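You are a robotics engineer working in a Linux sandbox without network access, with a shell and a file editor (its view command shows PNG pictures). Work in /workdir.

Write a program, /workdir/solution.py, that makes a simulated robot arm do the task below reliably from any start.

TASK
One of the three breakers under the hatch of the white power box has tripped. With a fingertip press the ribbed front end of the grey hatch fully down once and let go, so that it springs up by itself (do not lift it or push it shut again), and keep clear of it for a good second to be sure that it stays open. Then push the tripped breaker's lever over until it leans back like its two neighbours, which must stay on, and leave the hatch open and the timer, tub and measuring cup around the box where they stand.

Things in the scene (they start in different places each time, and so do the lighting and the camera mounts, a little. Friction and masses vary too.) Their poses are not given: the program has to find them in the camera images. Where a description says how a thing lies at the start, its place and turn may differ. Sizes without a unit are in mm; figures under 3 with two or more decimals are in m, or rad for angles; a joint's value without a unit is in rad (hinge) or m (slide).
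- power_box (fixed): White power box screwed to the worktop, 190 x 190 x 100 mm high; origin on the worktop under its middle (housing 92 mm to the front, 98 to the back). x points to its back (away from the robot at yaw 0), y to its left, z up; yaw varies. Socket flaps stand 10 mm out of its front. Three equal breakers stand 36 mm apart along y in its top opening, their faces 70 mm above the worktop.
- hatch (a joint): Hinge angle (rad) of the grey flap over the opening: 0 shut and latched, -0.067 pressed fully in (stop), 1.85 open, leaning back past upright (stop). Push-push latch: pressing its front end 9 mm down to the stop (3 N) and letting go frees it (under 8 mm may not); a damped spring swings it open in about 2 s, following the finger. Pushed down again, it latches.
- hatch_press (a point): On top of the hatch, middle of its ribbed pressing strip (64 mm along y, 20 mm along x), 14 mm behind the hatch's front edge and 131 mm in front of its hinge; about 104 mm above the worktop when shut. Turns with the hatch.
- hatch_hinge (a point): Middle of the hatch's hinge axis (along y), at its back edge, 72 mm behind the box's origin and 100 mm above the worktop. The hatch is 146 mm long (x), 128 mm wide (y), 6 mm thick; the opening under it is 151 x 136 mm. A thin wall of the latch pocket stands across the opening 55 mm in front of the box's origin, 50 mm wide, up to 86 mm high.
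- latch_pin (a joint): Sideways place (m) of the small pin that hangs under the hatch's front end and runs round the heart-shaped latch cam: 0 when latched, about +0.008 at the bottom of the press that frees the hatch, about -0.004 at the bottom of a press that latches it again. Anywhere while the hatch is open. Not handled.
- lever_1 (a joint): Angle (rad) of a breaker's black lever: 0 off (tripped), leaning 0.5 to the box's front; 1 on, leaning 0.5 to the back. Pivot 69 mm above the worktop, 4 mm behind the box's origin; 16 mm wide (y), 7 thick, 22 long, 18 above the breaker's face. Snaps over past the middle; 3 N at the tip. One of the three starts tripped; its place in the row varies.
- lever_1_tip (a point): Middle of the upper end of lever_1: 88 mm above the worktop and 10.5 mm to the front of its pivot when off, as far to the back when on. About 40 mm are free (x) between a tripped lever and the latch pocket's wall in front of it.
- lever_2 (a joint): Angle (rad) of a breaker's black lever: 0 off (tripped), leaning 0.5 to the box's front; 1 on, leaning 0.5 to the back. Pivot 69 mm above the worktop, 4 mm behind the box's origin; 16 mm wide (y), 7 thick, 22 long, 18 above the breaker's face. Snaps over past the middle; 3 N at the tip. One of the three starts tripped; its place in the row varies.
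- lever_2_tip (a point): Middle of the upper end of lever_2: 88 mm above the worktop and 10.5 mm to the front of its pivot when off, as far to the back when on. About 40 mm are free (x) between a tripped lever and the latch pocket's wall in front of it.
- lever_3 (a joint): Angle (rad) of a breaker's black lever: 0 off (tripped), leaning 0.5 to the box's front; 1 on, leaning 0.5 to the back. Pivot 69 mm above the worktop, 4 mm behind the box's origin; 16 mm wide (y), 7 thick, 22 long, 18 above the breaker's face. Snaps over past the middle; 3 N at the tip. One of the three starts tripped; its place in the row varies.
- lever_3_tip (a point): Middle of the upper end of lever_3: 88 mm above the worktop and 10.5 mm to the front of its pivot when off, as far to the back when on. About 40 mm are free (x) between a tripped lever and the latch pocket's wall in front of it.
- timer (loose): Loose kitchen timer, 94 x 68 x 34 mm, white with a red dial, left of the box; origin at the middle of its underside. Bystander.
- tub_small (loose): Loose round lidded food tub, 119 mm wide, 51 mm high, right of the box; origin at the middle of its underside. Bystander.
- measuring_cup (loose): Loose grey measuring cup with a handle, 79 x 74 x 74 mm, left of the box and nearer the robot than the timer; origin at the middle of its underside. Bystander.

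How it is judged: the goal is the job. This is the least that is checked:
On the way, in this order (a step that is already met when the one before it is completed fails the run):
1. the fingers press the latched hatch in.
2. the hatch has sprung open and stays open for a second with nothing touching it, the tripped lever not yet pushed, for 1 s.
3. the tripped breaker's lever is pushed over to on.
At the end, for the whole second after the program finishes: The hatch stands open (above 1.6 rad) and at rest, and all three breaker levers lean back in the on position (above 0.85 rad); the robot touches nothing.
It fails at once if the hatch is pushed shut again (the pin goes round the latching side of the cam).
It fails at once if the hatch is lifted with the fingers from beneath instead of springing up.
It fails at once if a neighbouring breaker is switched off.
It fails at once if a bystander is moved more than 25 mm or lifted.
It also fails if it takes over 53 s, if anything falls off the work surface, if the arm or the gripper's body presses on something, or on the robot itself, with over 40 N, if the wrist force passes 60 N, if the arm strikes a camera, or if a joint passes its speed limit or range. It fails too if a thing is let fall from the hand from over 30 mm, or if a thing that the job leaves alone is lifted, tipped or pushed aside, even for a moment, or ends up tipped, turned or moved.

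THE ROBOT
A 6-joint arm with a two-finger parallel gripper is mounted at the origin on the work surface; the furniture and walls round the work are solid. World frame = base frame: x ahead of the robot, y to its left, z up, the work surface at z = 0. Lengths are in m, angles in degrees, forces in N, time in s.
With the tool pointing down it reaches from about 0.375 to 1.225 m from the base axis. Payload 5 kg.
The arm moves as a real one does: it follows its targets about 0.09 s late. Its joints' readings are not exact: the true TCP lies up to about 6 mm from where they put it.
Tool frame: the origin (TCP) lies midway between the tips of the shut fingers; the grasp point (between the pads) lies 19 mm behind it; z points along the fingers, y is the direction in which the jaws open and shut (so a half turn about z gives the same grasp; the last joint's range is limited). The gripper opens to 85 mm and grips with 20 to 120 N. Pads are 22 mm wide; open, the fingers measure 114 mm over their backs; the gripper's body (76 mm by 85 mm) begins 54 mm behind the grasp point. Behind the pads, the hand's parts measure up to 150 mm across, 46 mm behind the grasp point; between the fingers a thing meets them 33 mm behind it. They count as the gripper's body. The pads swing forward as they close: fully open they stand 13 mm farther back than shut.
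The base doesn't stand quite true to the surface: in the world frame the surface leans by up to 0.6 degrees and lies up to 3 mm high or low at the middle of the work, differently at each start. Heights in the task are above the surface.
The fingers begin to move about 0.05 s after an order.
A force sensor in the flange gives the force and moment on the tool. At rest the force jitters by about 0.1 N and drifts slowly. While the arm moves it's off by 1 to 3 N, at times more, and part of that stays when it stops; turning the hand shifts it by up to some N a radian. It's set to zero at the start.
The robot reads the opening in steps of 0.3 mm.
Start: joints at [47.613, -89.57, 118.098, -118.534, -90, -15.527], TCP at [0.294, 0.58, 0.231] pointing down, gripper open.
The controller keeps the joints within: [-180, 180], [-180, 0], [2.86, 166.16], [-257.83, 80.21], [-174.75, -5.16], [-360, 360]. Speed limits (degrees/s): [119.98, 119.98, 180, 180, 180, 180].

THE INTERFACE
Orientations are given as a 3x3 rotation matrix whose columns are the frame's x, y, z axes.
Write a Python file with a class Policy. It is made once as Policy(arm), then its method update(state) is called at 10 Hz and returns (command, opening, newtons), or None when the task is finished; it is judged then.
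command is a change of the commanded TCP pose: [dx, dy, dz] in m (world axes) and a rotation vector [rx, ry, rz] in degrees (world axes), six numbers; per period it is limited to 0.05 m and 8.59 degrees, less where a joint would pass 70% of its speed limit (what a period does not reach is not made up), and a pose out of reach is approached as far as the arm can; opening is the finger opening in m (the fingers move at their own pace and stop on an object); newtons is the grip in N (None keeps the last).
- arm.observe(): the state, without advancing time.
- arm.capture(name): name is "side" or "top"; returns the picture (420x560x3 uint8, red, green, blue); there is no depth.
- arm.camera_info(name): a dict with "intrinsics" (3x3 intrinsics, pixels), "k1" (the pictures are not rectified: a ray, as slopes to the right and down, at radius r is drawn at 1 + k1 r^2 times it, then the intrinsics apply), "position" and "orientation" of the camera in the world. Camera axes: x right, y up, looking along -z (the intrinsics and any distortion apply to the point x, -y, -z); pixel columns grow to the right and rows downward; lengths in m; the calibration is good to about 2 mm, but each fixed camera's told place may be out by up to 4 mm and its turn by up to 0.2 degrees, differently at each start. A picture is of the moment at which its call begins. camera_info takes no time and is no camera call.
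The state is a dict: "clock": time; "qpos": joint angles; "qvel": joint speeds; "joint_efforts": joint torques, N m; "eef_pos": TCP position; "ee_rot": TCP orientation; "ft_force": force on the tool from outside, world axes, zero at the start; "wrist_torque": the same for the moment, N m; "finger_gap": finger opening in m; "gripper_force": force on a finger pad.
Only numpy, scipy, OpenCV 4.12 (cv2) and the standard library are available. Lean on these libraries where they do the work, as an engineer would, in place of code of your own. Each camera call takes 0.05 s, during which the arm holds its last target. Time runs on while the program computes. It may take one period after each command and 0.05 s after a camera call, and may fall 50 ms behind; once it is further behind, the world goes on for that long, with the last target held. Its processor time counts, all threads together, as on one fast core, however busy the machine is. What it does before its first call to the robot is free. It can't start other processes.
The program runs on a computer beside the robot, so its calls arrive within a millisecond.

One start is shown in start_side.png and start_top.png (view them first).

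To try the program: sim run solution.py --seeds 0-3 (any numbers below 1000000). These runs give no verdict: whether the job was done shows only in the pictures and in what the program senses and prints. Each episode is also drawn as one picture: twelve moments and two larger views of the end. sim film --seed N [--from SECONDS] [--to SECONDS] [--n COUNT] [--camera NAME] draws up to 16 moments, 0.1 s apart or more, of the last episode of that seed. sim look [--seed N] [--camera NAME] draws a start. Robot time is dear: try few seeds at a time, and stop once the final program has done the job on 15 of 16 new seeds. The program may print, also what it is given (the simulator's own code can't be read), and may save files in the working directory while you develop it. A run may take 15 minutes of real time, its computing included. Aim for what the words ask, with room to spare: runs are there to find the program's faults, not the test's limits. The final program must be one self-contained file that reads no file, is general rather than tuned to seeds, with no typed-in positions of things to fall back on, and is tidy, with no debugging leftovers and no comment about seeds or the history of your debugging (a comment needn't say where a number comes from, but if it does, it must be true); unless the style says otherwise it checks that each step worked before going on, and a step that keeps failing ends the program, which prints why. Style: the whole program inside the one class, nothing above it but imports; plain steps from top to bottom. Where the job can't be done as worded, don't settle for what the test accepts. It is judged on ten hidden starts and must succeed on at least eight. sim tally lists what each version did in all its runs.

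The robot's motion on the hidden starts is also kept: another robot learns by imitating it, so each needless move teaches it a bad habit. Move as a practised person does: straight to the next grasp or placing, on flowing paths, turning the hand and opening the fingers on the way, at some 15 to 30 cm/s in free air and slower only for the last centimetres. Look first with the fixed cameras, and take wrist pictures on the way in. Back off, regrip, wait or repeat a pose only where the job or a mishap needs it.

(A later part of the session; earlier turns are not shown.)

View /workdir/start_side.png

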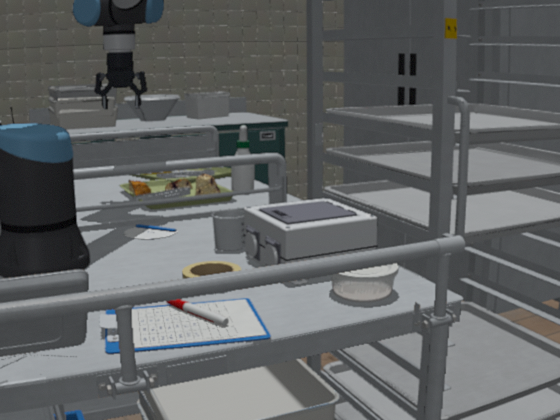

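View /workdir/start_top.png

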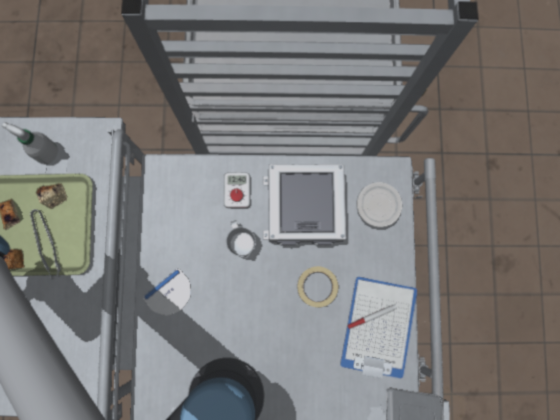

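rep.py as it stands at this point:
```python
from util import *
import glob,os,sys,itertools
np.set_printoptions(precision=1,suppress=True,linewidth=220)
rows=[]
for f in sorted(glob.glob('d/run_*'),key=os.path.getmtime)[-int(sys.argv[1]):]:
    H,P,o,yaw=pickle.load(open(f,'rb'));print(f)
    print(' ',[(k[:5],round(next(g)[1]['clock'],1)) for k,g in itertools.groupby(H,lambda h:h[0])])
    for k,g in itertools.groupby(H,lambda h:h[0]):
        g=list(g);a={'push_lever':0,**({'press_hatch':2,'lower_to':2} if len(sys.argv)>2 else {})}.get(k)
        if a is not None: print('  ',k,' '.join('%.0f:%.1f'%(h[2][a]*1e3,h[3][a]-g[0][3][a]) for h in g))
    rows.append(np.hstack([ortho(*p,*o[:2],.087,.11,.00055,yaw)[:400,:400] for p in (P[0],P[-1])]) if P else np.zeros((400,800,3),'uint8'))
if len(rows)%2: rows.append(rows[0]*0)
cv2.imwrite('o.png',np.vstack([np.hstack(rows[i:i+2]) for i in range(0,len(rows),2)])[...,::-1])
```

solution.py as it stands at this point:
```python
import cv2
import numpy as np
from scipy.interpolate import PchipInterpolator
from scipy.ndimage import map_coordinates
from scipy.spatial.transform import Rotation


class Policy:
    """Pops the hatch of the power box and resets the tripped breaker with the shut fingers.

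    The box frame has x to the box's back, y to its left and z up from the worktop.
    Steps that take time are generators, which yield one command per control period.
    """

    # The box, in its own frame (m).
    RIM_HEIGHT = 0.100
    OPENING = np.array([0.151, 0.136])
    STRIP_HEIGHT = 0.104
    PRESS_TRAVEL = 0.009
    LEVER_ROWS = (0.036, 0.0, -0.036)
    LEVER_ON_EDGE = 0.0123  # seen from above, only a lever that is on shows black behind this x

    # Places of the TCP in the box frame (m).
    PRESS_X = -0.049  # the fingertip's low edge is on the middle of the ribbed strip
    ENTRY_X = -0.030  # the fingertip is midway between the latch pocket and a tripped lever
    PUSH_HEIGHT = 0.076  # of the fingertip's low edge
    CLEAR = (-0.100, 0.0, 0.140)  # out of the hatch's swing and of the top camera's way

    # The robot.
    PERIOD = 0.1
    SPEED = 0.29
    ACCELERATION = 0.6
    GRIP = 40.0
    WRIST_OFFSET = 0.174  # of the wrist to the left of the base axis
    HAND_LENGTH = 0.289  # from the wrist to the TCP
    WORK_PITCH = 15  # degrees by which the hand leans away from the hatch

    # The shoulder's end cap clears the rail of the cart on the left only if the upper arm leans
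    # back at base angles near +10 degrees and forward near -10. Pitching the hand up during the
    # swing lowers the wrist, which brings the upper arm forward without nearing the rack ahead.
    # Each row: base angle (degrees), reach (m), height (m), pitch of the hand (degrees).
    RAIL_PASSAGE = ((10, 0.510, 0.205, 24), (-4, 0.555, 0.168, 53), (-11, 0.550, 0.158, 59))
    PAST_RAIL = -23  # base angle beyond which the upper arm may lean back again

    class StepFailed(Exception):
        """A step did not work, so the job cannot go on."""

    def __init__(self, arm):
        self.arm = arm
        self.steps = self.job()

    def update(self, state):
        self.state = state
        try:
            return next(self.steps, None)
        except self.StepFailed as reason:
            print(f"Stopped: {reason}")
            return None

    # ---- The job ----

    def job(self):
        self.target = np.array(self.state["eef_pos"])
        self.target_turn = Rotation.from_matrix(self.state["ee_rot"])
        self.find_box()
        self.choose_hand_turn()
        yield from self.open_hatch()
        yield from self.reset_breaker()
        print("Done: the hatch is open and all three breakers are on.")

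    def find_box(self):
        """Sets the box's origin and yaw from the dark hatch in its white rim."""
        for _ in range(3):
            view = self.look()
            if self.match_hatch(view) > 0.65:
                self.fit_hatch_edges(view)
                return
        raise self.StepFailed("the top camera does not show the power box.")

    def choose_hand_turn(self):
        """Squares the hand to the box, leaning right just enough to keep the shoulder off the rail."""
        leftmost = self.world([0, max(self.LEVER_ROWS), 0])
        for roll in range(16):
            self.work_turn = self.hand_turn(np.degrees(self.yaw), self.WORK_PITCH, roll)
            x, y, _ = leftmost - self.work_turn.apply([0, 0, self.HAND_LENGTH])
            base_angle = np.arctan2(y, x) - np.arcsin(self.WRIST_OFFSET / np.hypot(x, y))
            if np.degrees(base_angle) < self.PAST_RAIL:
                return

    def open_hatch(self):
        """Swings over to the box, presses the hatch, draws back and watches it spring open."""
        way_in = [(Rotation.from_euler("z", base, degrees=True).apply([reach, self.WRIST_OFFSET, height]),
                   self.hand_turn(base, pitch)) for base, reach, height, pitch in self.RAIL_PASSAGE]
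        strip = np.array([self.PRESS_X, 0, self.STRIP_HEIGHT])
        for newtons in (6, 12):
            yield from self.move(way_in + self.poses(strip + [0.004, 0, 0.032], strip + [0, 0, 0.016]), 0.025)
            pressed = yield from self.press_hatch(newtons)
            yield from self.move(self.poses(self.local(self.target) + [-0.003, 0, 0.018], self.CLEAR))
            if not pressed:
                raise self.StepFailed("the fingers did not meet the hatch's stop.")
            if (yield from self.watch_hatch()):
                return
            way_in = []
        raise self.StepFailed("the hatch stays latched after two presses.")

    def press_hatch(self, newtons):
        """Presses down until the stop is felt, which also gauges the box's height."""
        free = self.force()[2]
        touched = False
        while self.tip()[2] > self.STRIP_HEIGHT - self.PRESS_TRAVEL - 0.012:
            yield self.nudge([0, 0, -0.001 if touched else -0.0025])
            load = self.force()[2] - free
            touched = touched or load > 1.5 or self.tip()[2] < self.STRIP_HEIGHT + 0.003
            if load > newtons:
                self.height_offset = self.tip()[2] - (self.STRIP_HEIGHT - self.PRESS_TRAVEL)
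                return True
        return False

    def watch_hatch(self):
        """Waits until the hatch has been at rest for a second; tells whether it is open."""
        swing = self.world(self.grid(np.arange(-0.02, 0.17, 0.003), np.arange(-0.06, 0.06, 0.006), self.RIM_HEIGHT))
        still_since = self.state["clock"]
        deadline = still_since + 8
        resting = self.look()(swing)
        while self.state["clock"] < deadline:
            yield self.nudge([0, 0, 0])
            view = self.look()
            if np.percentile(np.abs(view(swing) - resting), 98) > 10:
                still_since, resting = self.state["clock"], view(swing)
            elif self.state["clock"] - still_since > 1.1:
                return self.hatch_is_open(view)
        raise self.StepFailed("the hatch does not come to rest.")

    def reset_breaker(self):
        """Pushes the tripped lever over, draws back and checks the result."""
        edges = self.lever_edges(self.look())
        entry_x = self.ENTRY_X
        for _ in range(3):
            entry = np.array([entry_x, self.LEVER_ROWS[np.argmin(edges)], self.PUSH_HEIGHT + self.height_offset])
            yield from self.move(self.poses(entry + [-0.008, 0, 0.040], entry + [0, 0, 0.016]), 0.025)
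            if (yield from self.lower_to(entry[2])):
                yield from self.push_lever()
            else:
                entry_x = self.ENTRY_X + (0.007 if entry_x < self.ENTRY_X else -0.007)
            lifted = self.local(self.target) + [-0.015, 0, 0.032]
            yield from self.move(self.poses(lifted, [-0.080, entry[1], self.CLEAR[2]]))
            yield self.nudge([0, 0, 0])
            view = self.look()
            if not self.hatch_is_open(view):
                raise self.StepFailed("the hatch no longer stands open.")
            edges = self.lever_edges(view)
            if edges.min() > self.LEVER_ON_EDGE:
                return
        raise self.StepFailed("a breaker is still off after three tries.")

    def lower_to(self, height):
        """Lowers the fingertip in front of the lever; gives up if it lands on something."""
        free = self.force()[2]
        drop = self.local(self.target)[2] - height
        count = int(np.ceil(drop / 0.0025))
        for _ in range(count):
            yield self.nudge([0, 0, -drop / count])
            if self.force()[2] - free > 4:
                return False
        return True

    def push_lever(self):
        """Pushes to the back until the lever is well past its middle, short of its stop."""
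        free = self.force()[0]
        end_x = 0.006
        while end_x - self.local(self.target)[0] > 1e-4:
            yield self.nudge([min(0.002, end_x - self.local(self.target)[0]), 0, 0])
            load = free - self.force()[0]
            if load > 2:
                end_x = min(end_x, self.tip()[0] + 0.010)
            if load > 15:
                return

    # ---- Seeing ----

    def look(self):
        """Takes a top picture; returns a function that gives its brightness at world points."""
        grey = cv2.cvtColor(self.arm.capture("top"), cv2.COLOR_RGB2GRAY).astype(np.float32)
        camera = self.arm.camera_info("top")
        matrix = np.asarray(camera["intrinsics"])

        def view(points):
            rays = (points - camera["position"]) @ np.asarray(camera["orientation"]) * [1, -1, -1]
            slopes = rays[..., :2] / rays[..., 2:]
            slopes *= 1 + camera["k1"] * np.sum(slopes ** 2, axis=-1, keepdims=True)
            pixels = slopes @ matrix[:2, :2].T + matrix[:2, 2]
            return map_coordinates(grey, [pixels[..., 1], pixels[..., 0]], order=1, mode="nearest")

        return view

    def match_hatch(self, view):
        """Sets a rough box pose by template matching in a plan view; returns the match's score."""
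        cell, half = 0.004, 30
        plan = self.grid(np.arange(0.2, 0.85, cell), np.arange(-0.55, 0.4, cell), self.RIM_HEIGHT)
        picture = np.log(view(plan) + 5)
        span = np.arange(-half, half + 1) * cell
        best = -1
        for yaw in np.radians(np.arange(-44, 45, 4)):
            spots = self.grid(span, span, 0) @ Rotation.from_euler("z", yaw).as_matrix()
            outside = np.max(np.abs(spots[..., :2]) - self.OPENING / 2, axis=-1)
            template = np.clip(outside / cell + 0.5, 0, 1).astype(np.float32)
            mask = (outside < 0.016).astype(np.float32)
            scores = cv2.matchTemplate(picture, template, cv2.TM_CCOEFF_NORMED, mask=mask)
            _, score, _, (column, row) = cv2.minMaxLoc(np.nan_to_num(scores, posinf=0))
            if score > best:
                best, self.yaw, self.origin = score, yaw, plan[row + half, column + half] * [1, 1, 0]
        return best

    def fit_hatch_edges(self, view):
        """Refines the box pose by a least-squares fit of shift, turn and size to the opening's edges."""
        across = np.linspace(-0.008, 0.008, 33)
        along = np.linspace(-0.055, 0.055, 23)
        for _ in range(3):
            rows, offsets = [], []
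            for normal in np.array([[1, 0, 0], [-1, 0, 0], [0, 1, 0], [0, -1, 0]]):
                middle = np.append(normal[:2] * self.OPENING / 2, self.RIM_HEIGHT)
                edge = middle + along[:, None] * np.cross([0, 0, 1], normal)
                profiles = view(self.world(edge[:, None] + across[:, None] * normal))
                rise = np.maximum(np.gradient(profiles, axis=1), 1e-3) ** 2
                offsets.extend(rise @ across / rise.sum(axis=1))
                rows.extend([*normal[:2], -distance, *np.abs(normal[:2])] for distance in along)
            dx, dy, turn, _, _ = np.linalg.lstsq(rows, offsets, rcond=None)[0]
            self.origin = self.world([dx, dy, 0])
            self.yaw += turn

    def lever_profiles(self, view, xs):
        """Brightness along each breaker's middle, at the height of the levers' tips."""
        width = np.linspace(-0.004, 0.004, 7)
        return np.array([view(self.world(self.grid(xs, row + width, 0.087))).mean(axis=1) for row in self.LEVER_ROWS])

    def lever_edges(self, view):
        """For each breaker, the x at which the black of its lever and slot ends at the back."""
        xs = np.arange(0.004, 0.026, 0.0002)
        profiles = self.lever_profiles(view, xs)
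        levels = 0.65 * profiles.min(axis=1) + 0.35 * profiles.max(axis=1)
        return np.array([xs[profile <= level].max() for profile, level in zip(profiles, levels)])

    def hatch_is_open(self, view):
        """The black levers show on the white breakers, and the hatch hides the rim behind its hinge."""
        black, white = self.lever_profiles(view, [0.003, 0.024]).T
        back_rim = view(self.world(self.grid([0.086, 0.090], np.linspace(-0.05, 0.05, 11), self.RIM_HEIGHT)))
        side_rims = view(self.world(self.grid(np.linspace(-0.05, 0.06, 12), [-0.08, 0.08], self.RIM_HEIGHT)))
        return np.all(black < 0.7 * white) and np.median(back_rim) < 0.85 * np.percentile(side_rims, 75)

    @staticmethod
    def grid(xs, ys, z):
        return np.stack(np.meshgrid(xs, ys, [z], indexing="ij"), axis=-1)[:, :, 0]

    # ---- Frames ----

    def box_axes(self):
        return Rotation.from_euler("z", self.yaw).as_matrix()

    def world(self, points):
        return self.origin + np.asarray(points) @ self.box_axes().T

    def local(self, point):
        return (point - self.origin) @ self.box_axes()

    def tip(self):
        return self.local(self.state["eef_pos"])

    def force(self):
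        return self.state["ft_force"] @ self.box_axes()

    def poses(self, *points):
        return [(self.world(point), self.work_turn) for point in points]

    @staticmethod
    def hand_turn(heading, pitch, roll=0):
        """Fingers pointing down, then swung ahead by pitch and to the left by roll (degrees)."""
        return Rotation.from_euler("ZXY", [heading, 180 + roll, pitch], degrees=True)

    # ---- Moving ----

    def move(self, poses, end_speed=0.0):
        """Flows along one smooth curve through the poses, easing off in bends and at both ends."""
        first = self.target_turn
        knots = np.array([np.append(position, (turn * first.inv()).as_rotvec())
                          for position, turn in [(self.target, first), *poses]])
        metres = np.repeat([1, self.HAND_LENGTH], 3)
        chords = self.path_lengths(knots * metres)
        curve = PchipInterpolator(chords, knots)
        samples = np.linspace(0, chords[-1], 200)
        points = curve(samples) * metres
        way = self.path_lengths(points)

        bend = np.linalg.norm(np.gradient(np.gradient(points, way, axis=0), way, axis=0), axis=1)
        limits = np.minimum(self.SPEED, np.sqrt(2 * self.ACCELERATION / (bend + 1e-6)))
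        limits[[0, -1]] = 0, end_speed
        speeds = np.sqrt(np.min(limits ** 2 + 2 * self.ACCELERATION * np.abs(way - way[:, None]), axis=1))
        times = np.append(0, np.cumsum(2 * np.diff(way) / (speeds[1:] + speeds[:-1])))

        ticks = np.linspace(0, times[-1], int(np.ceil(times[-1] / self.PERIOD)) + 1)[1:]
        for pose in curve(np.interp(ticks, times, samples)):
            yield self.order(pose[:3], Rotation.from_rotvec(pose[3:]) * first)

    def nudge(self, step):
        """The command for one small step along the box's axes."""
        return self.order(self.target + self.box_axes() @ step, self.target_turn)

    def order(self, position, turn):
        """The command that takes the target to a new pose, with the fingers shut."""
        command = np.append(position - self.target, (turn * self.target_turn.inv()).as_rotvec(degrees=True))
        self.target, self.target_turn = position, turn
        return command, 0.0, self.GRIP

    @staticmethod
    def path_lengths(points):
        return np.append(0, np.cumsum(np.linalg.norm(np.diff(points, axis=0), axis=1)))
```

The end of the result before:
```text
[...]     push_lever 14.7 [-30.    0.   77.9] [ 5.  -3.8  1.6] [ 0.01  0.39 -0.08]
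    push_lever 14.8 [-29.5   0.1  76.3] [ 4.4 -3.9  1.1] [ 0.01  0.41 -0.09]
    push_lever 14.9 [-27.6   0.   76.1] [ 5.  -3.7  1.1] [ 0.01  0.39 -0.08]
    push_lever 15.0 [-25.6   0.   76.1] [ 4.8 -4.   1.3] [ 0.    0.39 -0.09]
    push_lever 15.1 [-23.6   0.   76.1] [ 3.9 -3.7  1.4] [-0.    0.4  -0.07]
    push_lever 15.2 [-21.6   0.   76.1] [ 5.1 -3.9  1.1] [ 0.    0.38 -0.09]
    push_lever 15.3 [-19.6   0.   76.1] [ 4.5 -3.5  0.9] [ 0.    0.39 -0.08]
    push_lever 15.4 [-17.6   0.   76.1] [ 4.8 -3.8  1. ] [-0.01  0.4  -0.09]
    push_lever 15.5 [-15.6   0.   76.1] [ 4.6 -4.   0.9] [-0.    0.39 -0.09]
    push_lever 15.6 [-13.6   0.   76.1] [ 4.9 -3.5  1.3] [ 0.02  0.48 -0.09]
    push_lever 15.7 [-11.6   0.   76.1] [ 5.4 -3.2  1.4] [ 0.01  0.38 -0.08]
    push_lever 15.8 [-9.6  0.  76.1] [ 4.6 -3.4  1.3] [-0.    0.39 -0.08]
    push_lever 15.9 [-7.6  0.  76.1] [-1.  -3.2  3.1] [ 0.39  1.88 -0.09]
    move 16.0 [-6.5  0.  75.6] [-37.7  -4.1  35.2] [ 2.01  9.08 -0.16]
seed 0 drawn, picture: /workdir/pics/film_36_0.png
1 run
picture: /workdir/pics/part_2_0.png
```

```bash
cd /workdir; python3 - <<'E'
s=open('solution.py').read()
a=s.index('    def push_lever');b=s.index('    # ---- Seeing')
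s=s[:a]+'''    def push_lever(self):
        """Pushes to the back until the lever is well past its middle, just short of its stop."""
        free = self.moment()[1]  # the wrist's moment shows a sideways touch more clearly than its force
        end_x = 0.007
        while (remaining := end_x - self.local(self.target)[0]) > 1e-4:
            stop_is_far = remaining > 0.004 and self.local(self.target)[0] < -0.012
            yield self.nudge([min(0.002 if stop_is_far else 0.001, remaining), 0, 0])
            load = self.moment()[1] - free
            if load > 0.3:
                end_x = min(end_x, self.tip()[0] + self.LEVER_STROKE)
            if load > 1.8:
                return

'''+s[b:]
s=s.replace("PUSH_HEIGHT = 0.076  # of the fingertip's low edge\n","PUSH_HEIGHT = 0.078  # of the fingertip's low edge\n    LEVER_STROKE = 0.0135  # counted from where the lever is first felt\n")
s=s.replace("    def poses(","    def moment(self):\n        return self.state[\"wrist_torque\"] @ self.box_axes()\n\n    def poses(")
s=s.replace("entry + [0, 0, 0.016]), 0.025)","entry + [0, 0, 0.011]), 0.013)").replace("drop / 0.0025","drop / 0.0013").replace("-0.001 if touched","-0.0008 if touched")
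open('solution.py','w').write(s)
s=open('rep.py').read()
s=s.replace("h[3][a]-g[0][3][a])","(h[3][a]-g[0][3][a]) if a else (h[1]['wrist_torque']-g[0][1]['wrist_torque'])@[-np.sin(yaw),np.cos(yaw),0])")
open('rep.py','w').write(s)
E
cat solution.py tail.txt > dbg.py; sim run dbg.py --seeds 0-7; python3 rep.py 8
```

View /workdir/o.png

```text
seed 0: ran (15.43 s, 0.13 s of it while the program computed)
  peaks (forces smoothed over 0.04 s; joint_speed as a share of its limit): {'wrist_N': 13.73, 'joint_speed': 0.55}
  printed:
    edges [14.4 10.6 14.4]
    edges [14.4 14.4 14.2]
    Done: the hatch is open and all three breakers are on.
    d/run_474352.pkl [ 0.474 -0.129  0.   ] -14.0 dz 0.37490023647454573
seed 1: ran (16.02 s, 0.12 s of it while the program computed)
  peaks (forces smoothed over 0.04 s; joint_speed as a share of its limit): {'wrist_N': 19.88, 'joint_speed': 0.62}
  printed:
    edges [14. 14. 10.]
    edges [14.  14.  13.8]
    Done: the hatch is open and all three breakers are on.
    d/run_500789.pkl [ 0.501 -0.006  0.   ] 12.9 dz -2.728717613011564
seed 2: ran (16.05 s, 0.15 s of it while the program computed)
  peaks (forces smoothed over 0.04 s; joint_speed as a share of its limit): {'wrist_N': 23.59, 'joint_speed': 0.53}
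  printed:
    edges [14.4 10.4 14. ]
    edges [14.4 14.2 14. ]
    Done: the hatch is open and all three breakers are on.
    d/run_473386.pkl [ 0.473 -0.152  0.   ] -11.7 dz -3.470700195186624
seed 3: ran (16.63 s, 0.13 s of it while the program computed)
  peaks (forces smoothed over 0.04 s; joint_speed as a share of its limit): {'wrist_N': 24.79, 'joint_speed': 0.59}
  printed:
    edges [10.6 15.  14.4]
    edges [15.  15.  14.4]
    Done: the hatch is open and all three breakers are on.
    d/run_468597.pkl [ 0.469 -0.129  0.   ] 2.5 dz -5.797675544395406
seed 4: ran (16.13 s, 0.13 s of it while the program computed)
  peaks (forces smoothed over 0.04 s; joint_speed as a share of its limit): {'wrist_N': 12.21, 'joint_speed': 0.53}
  printed:
    edges [10.  14.2 14.2]
    edges [14.4 14.  14. ]
    Done: the hatch is open and all three breakers are on.
    d/run_499673.pkl [ 0.5   -0.167  0.   ] -8.3 dz 0.36718432458020256
seed 5: ran (16.33 s, 0.13 s of it while the program computed)
  peaks (forces smoothed over 0.04 s; joint_speed as a share of its limit): {'wrist_N': 9.8, 'joint_speed': 0.55}
  printed:
    edges [14.   9.8 14.2]
    edges [14.  14.  14.2]
    Done: the hatch is open and all three breakers are on.
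    d/run_483341.pkl [ 0.483 -0.159  0.   ] -6.2 dz -3.686982342959971
seed 6: ran (15.63 s, 0.13 s of it while the program computed)
  peaks (forces smoothed over 0.04 s; joint_speed as a share of its limit): {'wrist_N': 13.99, 'joint_speed': 0.55}
  printed:
    edges [14.6 10.4 14.6]
    edges [14.6 14.8 14.6]
    Done: the hatch is open and all three breakers are on.
    d/run_472479.pkl [ 0.472 -0.178  0.   ] -3.5 dz 0.36783332017409354
seed 7: ran (15.62 s, 0.12 s of it while the program computed)
  peaks (forces smoothed over 0.04 s; joint_speed as a share of its limit): {'wrist_N': 20.58, 'joint_speed': 0.59}
  printed:
    edges [10.8 14.6 14.6]
    edges [14.4 14.4 14.6]
    Done: the hatch is open and all three breakers are on.
    d/run_491838.pkl [ 0.492 -0.083  0.   ] -7.8 dz -1.1027640273287287
seed 0 drawn, picture: /workdir/pics/film_44_0.png
seed 1 drawn, picture: /workdir/pics/film_44_1.png
seed 2 drawn, picture: /workdir/pics/film_44_2.png
seed 3 drawn, picture: /workdir/pics/film_44_3.png
seed 4 drawn, picture: /workdir/pics/film_44_4.png
seed 5 drawn, picture: /workdir/pics/film_44_5.png
seed 6 drawn, picture: /workdir/pics/film_44_6.png
seed 7 drawn, picture: /workdir/pics/film_44_7.png
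8 run
d/run_473386.pkl
  [('move', 0.0), ('press', 4.9), ('move', 7.3), ('watch', 8.1), ('move', 10.5), ('lower', 11.6), ('push_', 12.4), ('move', 13.7), ('reset', 14.6), ('job', 14.7)]
   push_lever -30:0.0 -29:0.0 -28:-0.0 -26:-0.0 -24:0.9 -22:0.8 -20:0.7 -18:0.6 -16:0.4 -14:0.1 -13:-0.0 -12:-0.0
d/run_474352.pkl
  [('move', 0.0), ('press', 4.8), ('move', 6.7), ('watch', 7.5), ('move', 9.9), ('lower', 10.9), ('push_', 11.8), ('move', 13.0), ('reset', 13.9), ('job', 14.0)]
   push_lever -30:0.0 -29:0.0 -28:0.0 -26:0.0 -24:0.9 -22:0.8 -20:0.7 -18:0.6 -16:0.4 -14:0.1 -13:0.0 -12:0.0
d/run_500789.pkl
  [('move', 0.0), ('press', 4.8), ('move', 7.1), ('watch', 7.9), ('move', 10.3), ('lower', 11.3), ('push_', 12.2), ('move', 13.6), ('reset', 14.5), ('job', 14.6)]
   push_lever -30:0.0 -29:0.0 -28:0.0 -26:0.0 -24:0.0 -22:0.0 -20:0.7 -18:0.8 -16:0.7 -14:0.7 -12:0.5 -10:0.2 -9:0.1 -8:0.0
d/run_468597.pkl
  [('move', 0.0), ('press', 4.9), ('move', 7.6), ('watch', 8.4), ('move', 10.8), ('lower', 11.8), ('push_', 12.7), ('move', 14.2), ('reset', 15.1), ('job', 15.2)]
   push_lever -30:0.0 -29:0.0 -28:0.0 -26:0.0 -24:0.0 -22:-0.0 -20:0.9 -18:0.8 -16:0.7 -14:0.7 -12:0.4 -11:0.3 -10:0.1 -9:0.0 -8:0.0
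d/run_499673.pkl
  [('move', 0.0), ('press', 4.9), ('move', 6.8), ('watch', 7.6), ('move', 10.0), ('lower', 11.0), ('push_', 11.9), ('move', 13.7), ('reset', 14.6), ('job', 14.7)]
   push_lever -30:0.0 -29:0.0 -28:0.0 -26:0.0 -24:0.0 -22:0.0 -20:0.0 -18:0.0 -16:0.8 -14:0.8 -12:0.7 -10:0.6 -9:0.4 -8:0.3 -7:0.2 -6:0.1 -5:0.0 -4:0.0
d/run_483341.pkl
  [('move', 0.0), ('press', 4.9), ('move', 7.3), ('watch', 8.1), ('move', 10.5), ('lower', 11.5), ('push_', 12.4), ('move', 13.9), ('reset', 14.8), ('job', 14.9)]
   push_lever -30:0.0 -29:0.1 -28:0.1 -26:0.0 -24:0.0 -22:0.0 -20:0.7 -18:0.9 -16:0.7 -14:0.7 -12:0.5 -11:0.4 -10:0.2 -9:0.1 -8:0.0
d/run_472479.pkl
  [('move', 0.0), ('press', 4.9), ('move', 6.8), ('watch', 7.6), ('move', 10.0), ('lower', 11.0), ('push_', 11.9), ('move', 13.2), ('reset', 14.1), ('job', 14.2)]
   push_lever -30:0.0 -29:0.0 -28:-0.0 -26:0.0 -24:0.0 -22:0.8 -20:0.7 -18:0.7 -16:0.5 -14:0.3 -12:0.0 -11:-0.0 -10:-0.0
d/run_491838.pkl
  [('move', 0.0), ('press', 4.7), ('move', 6.8), ('watch', 7.6), ('move', 10.0), ('lower', 11.0), ('push_', 11.9), ('move', 13.2), ('reset', 14.1), ('job', 14.2)]
   push_lever -30:0.0 -29:0.0 -28:-0.0 -26:0.0 -24:0.0 -22:0.9 -20:0.8 -18:0.7 -16:0.6 -14:0.3 -12:0.0 -11:0.0 -10:0.0
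```

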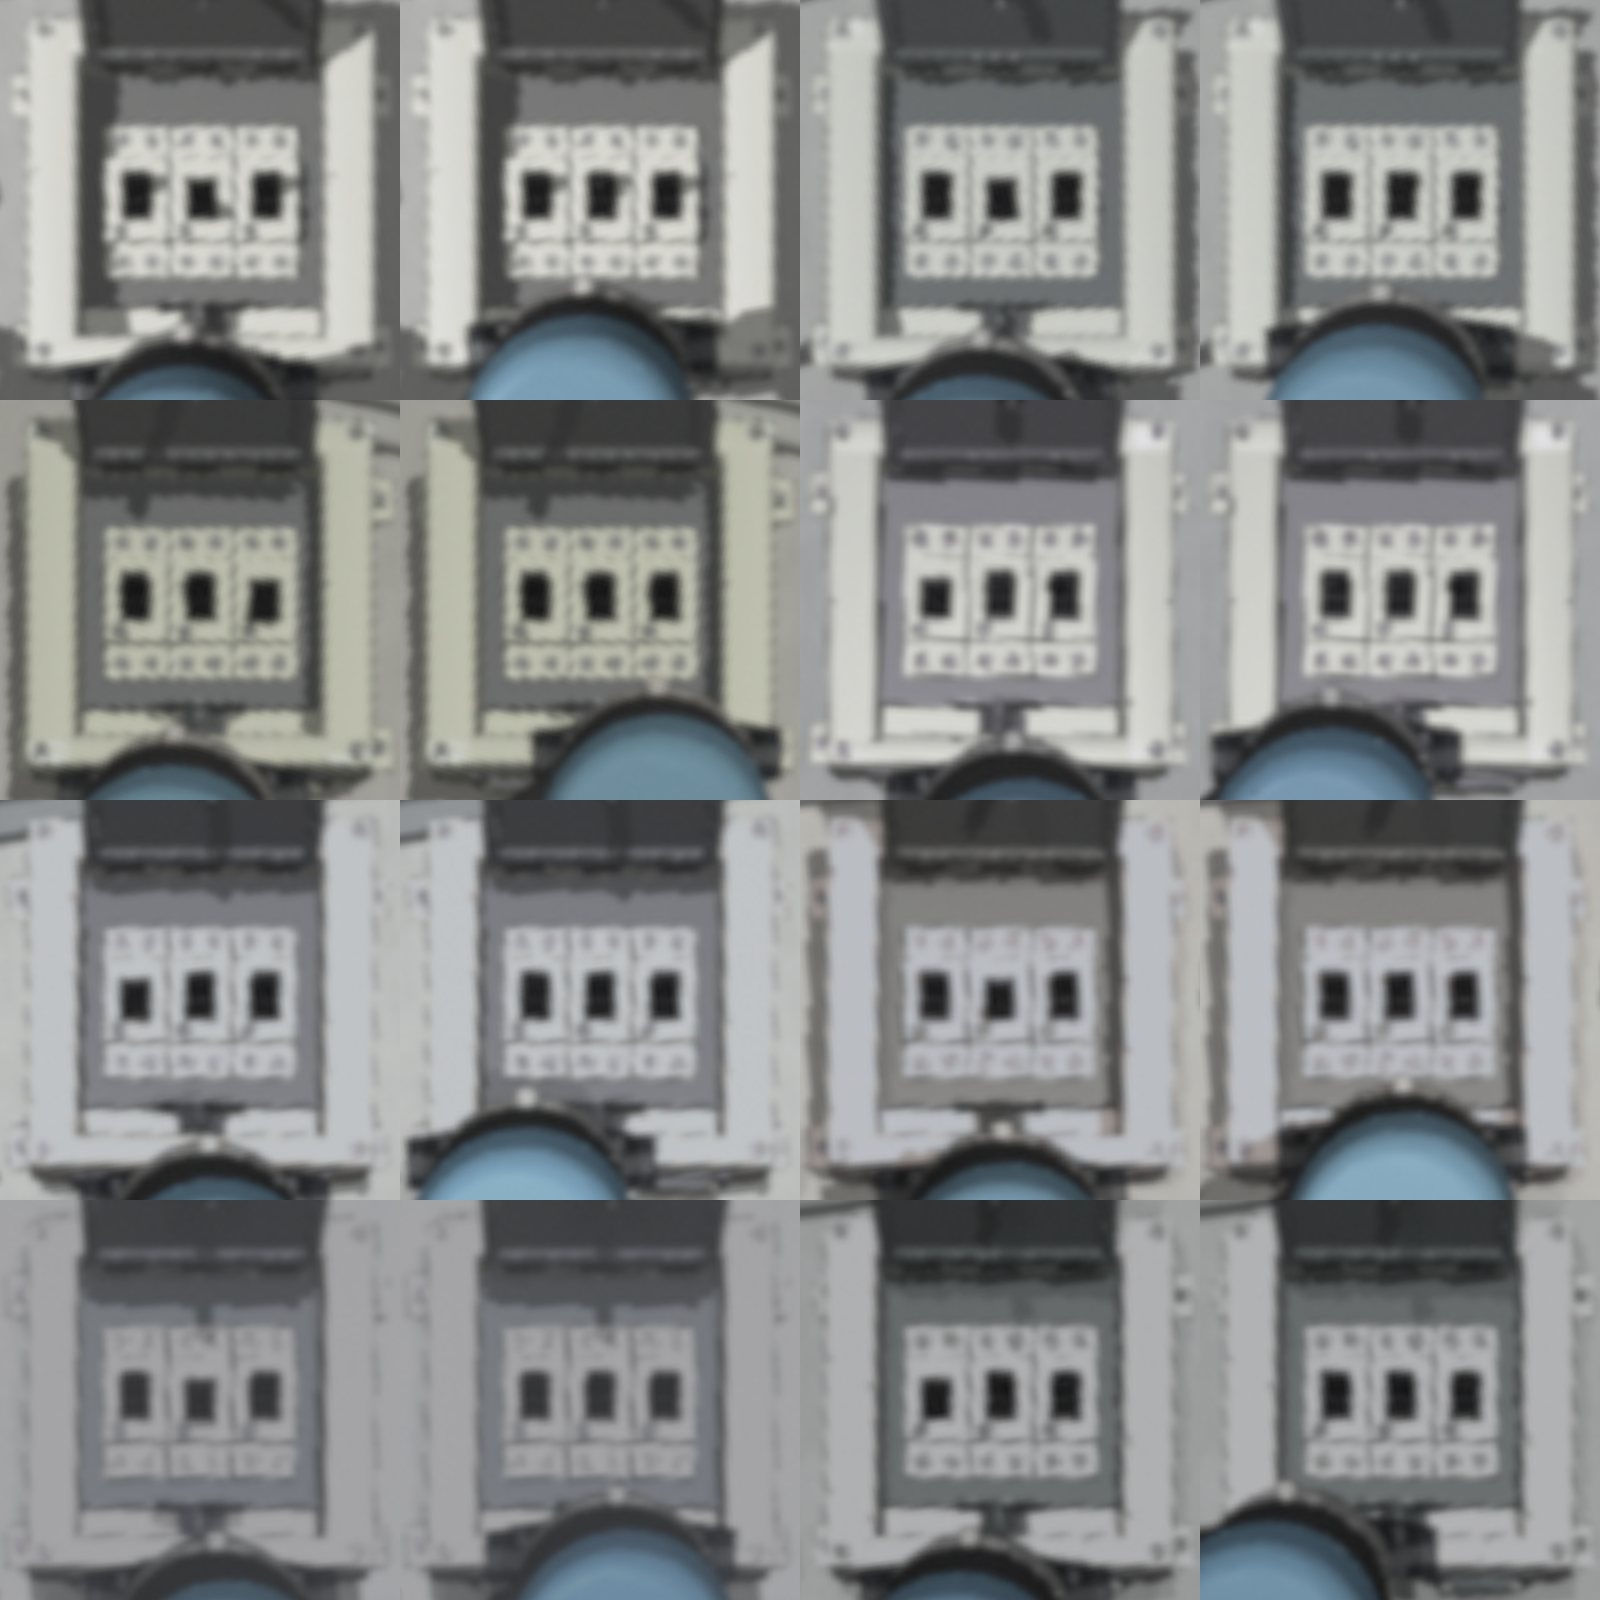

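```bash
cd /workdir; sim film --seed 1 --from 6.9 --to 8.0 --n 12 --camera side; sed -i 's/ENTRY_X = -0.030/ENTRY_X = -0.032/' solution.py; cat solution.py tail.txt > dbg.py
sed 's/ENTRY_X = -0.032/ENTRY_X = -0.021/' dbg.py > m1.py; sed 's/ENTRY_X = -0.032/ENTRY_X = -0.045/' dbg.py > m2.py; sim run m1.py --seeds 2;  sim run m2.py --seeds 5
```

```text
picture: /workdir/pics/part_3_1.png
seed 2: ran (18.25 s, 0.15 s of it while the program computed)
  peaks (forces smoothed over 0.04 s; joint_speed as a share of its limit): {'wrist_N': 23.59, 'joint_speed': 0.53}
  printed:
    edges [14.4 10.4 14. ]
    edges [14.4 10.4 14. ]
    edges [14.4 14.2 14. ]
    Done: the hatch is open and all three breakers are on.
    d/run_473386.pkl [ 0.473 -0.152  0.   ] -11.7 dz -3.470700195186624
seed 2 drawn, picture: /workdir/pics/film_45_2.png
1 run
seed 5: ran (20.63 s, 0.13 s of it while the program computed)
  peaks (forces smoothed over 0.04 s; joint_speed as a share of its limit): {'wrist_N': 25.56, 'joint_speed': 0.55}
  printed:
    edges [14.   9.8 14.2]
    edges [14.   9.8 14.2]
    edges [14.   9.8 14.2]
    edges [14.  14.  14.2]
    Done: the hatch is open and all three breakers are on.
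    d/run_483341.pkl [ 0.483 -0.159  0.   ] -6.2 dz -3.686982342959971
seed 5 drawn, picture: /workdir/pics/film_46_5.png
1 run
```

View /workdir/pics/part_3_1.png

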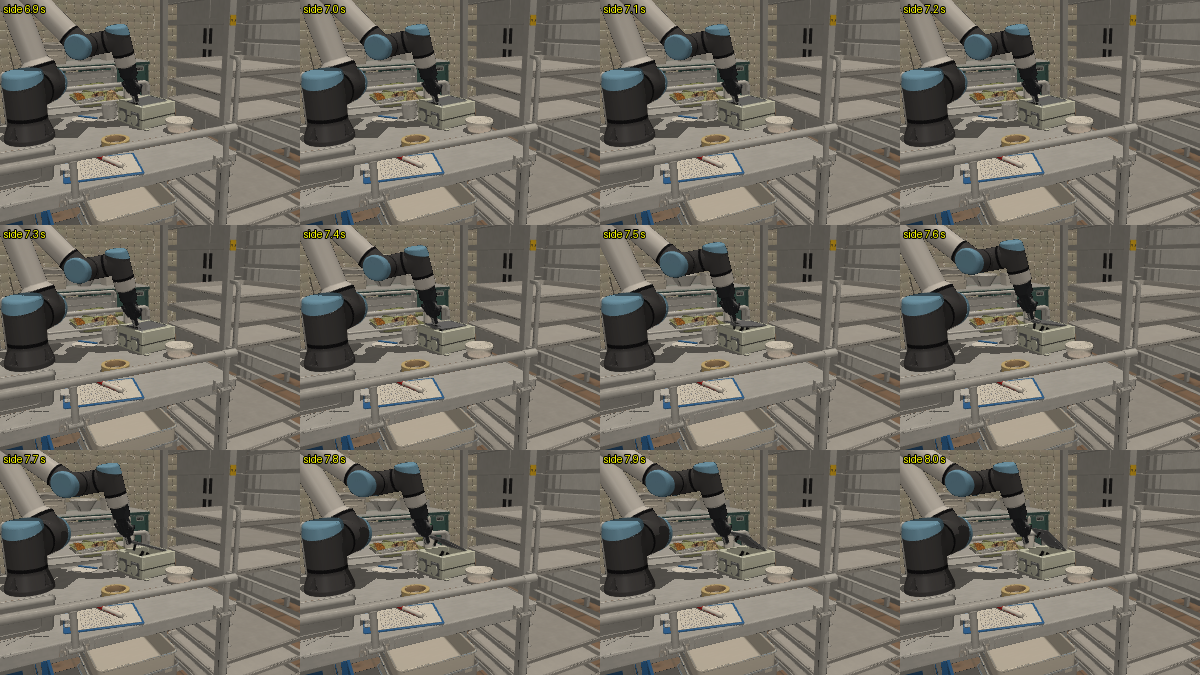

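```bash
cd /workdir; sim run solution.py --seeds 1000-1015 | tee final.txt | grep -v drawn; sim tally; python3 - <<'E'
import re,cv2,numpy as np
T=[]
for f in re.findall(r'picture: (\S+)',open('final.txt').read()):
    im=cv2.imread(f);T.append(cv2.resize(im[800:1000,170:450],None,fx=1.75,fy=1.75,interpolation=cv2.INTER_CUBIC))
while len(T)%4:T.append(T[0]*0)
cv2.imwrite('o.png',np.vstack([np.hstack(T[i:i+4]) for i in range(0,len(T),4)]))
E
```

View /workdir/o.png

```text
seed 1000: ran (16.13 s, 0.13 s of it while the program computed)
  peaks (forces smoothed over 0.04 s; joint_speed as a share of its limit): {'wrist_N': 8.27, 'joint_speed': 0.56}
  printed:
    Done: the hatch is open and all three breakers are on.
seed 1001: ran (16.03 s, 0.13 s of it while the program computed)
  peaks (forces smoothed over 0.04 s; joint_speed as a share of its limit): {'wrist_N': 13.76, 'joint_speed': 0.62}
  printed:
    Done: the hatch is open and all three breakers are on.
seed 1002: ran (15.83 s, 0.13 s of it while the program computed)
  peaks (forces smoothed over 0.04 s; joint_speed as a share of its limit): {'wrist_N': 13.8, 'joint_speed': 0.52}
  printed:
    Done: the hatch is open and all three breakers are on.
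seed 1003: ran (15.73 s, 0.13 s of it while the program computed)
  peaks (forces smoothed over 0.04 s; joint_speed as a share of its limit): {'wrist_N': 13.54, 'joint_speed': 0.61}
  printed:
    Done: the hatch is open and all three breakers are on.
seed 1004: ran (16.51 s, 0.11 s of it while the program computed)
  peaks (forces smoothed over 0.04 s; joint_speed as a share of its limit): {'wrist_N': 17.87, 'joint_speed': 0.55}
  printed:
    Done: the hatch is open and all three breakers are on.
seed 1005: ran (16.43 s, 0.13 s of it while the program computed)
  peaks (forces smoothed over 0.04 s; joint_speed as a share of its limit): {'wrist_N': 24.16, 'joint_speed': 0.62}
  printed:
    Done: the hatch is open and all three breakers are on.
seed 1006: ran (16.23 s, 0.13 s of it while the program computed)
  peaks (forces smoothed over 0.04 s; joint_speed as a share of its limit): {'wrist_N': 12.94, 'joint_speed': 0.53}
  printed:
    Done: the hatch is open and all three breakers are on.
seed 1007: ran (16.24 s, 0.14 s of it while the program computed)
  peaks (forces smoothed over 0.04 s; joint_speed as a share of its limit): {'wrist_N': 11.49, 'joint_speed': 0.6}
  printed:
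    Done: the hatch is open and all three breakers are on.
seed 1008: ran (16.13 s, 0.13 s of it while the program computed)
  peaks (forces smoothed over 0.04 s; joint_speed as a share of its limit): {'wrist_N': 18.07, 'joint_speed': 0.62}
  printed:
    Done: the hatch is open and all three breakers are on.
seed 1009: ran (15.82 s, 0.12 s of it while the program computed)
  peaks (forces smoothed over 0.04 s; joint_speed as a share of its limit): {'wrist_N': 8.78, 'joint_speed': 0.56}
  printed:
    Done: the hatch is open and all three breakers are on.
seed 1010: ran (16.14 s, 0.14 s of it while the program computed)
  peaks (forces smoothed over 0.04 s; joint_speed as a share of its limit): {'wrist_N': 20.05, 'joint_speed': 0.62}
  printed:
    Done: the hatch is open and all three breakers are on.
seed 1011: ran (15.53 s, 0.13 s of it while the program computed)
  peaks (forces smoothed over 0.04 s; joint_speed as a share of its limit): {'wrist_N': 9.87, 'joint_speed': 0.55}
  printed:
    Done: the hatch is open and all three breakers are on.
seed 1012: ran (15.33 s, 0.13 s of it while the program computed)
  peaks (forces smoothed over 0.04 s; joint_speed as a share of its limit): {'wrist_N': 10.15, 'joint_speed': 0.61}
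  printed:
    Done: the hatch is open and all three breakers are on.
seed 1013: ran (16.43 s, 0.13 s of it while the program computed)
  peaks (forces smoothed over 0.04 s; joint_speed as a share of its limit): {'wrist_N': 24.1, 'joint_speed': 0.57}
  printed:
    Done: the hatch is open and all three breakers are on.
seed 1014: ran (17.03 s, 0.13 s of it while the program computed)
  peaks (forces smoothed over 0.04 s; joint_speed as a share of its limit): {'wrist_N': 19.92, 'joint_speed': 0.62}
  printed:
    Done: the hatch is open and all three breakers are on.
seed 1015: ran (16.32 s, 0.12 s of it while the program computed)
  peaks (forces smoothed over 0.04 s; joint_speed as a share of its limit): {'wrist_N': 17.76, 'joint_speed': 0.58}
  printed:
    Done: the hatch is open and all three breakers are on.
16 run
versions 1-3: 11 runs
version 4, probe2.py: 1 runs, on seeds 0; peak wrist force 1 N, highest fall 0 mm, largest shift of a thing to be left alone 0 mm
version 5, probe3.py: 1 runs, on seeds 0; peak wrist force 1 N, highest fall 0 mm, largest shift of a thing to be left alone 0 mm
version 6, probe4.py: 3 runs, on seeds 2-3,7; peak wrist force 1 N, highest fall 0 mm, largest shift of a thing to be left alone 0 mm
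version 7, probe5.py: 12 runs, on seeds 0-11; peak wrist force 1 N, highest fall 0 mm, largest shift of a thing to be left alone 0 mm
version 8, probe4.py: 4 runs, on seeds 0,5-6,10; peak wrist force 3 N, highest fall 0 mm, largest shift of a thing to be left alone 0 mm
version 9, b2.py: 1 runs, on seeds 0; peak wrist force 12 N, highest fall 0 mm, largest shift of a thing to be left alone 0 mm
version 10, dbg.py: 2 runs, on seeds 0-1; peak wrist force 61 N, highest fall 0 mm, largest shift of a thing to be left alone 0 mm
version 11, dbg2.py: 1 runs, on seeds 0; peak wrist force 61 N, highest fall 0 mm, largest shift of a thing to be left alone 0 mm
version 12, dbg.py: 8 runs, on seeds 0-7; peak wrist force 25 N, highest fall 0 mm, largest shift of a thing to be left alone 0 mm
version 13, m1.py: 1 runs, on seeds 2; peak wrist force 24 N, highest fall 0 mm, largest shift of a thing to be left alone 0 mm
version 14, m2.py: 1 runs, on seeds 5; peak wrist force 26 N, highest fall 0 mm, largest shift of a thing to be left alone 0 mm
version 15, solution.py as it stands: 16 runs, on seeds 1000-1015; peak wrist force 24 N, highest fall 0 mm, largest shift of a thing to be left alone 0 mm
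```

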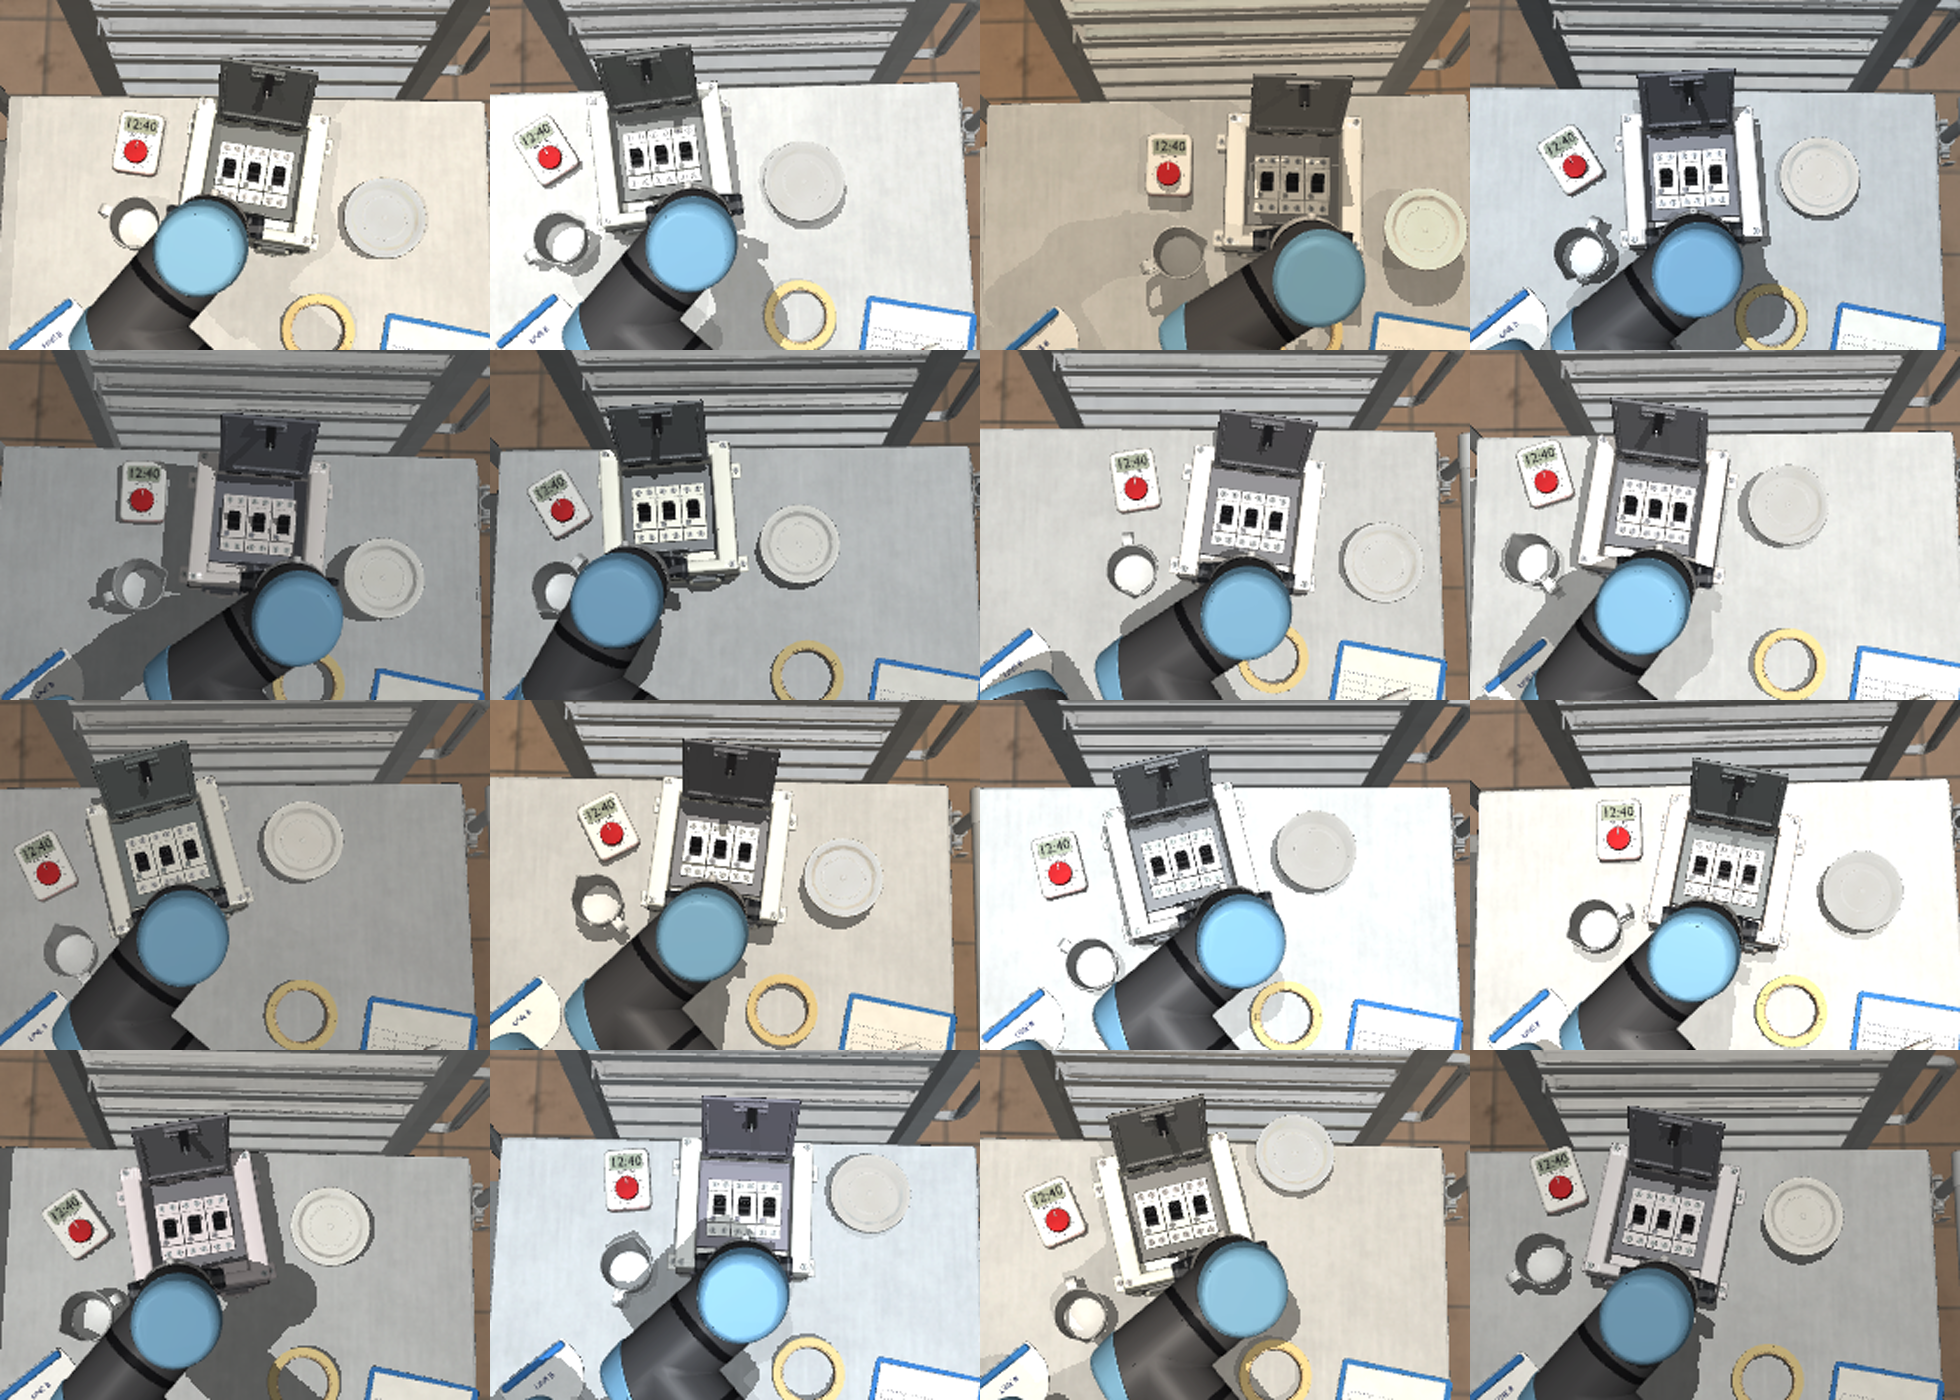

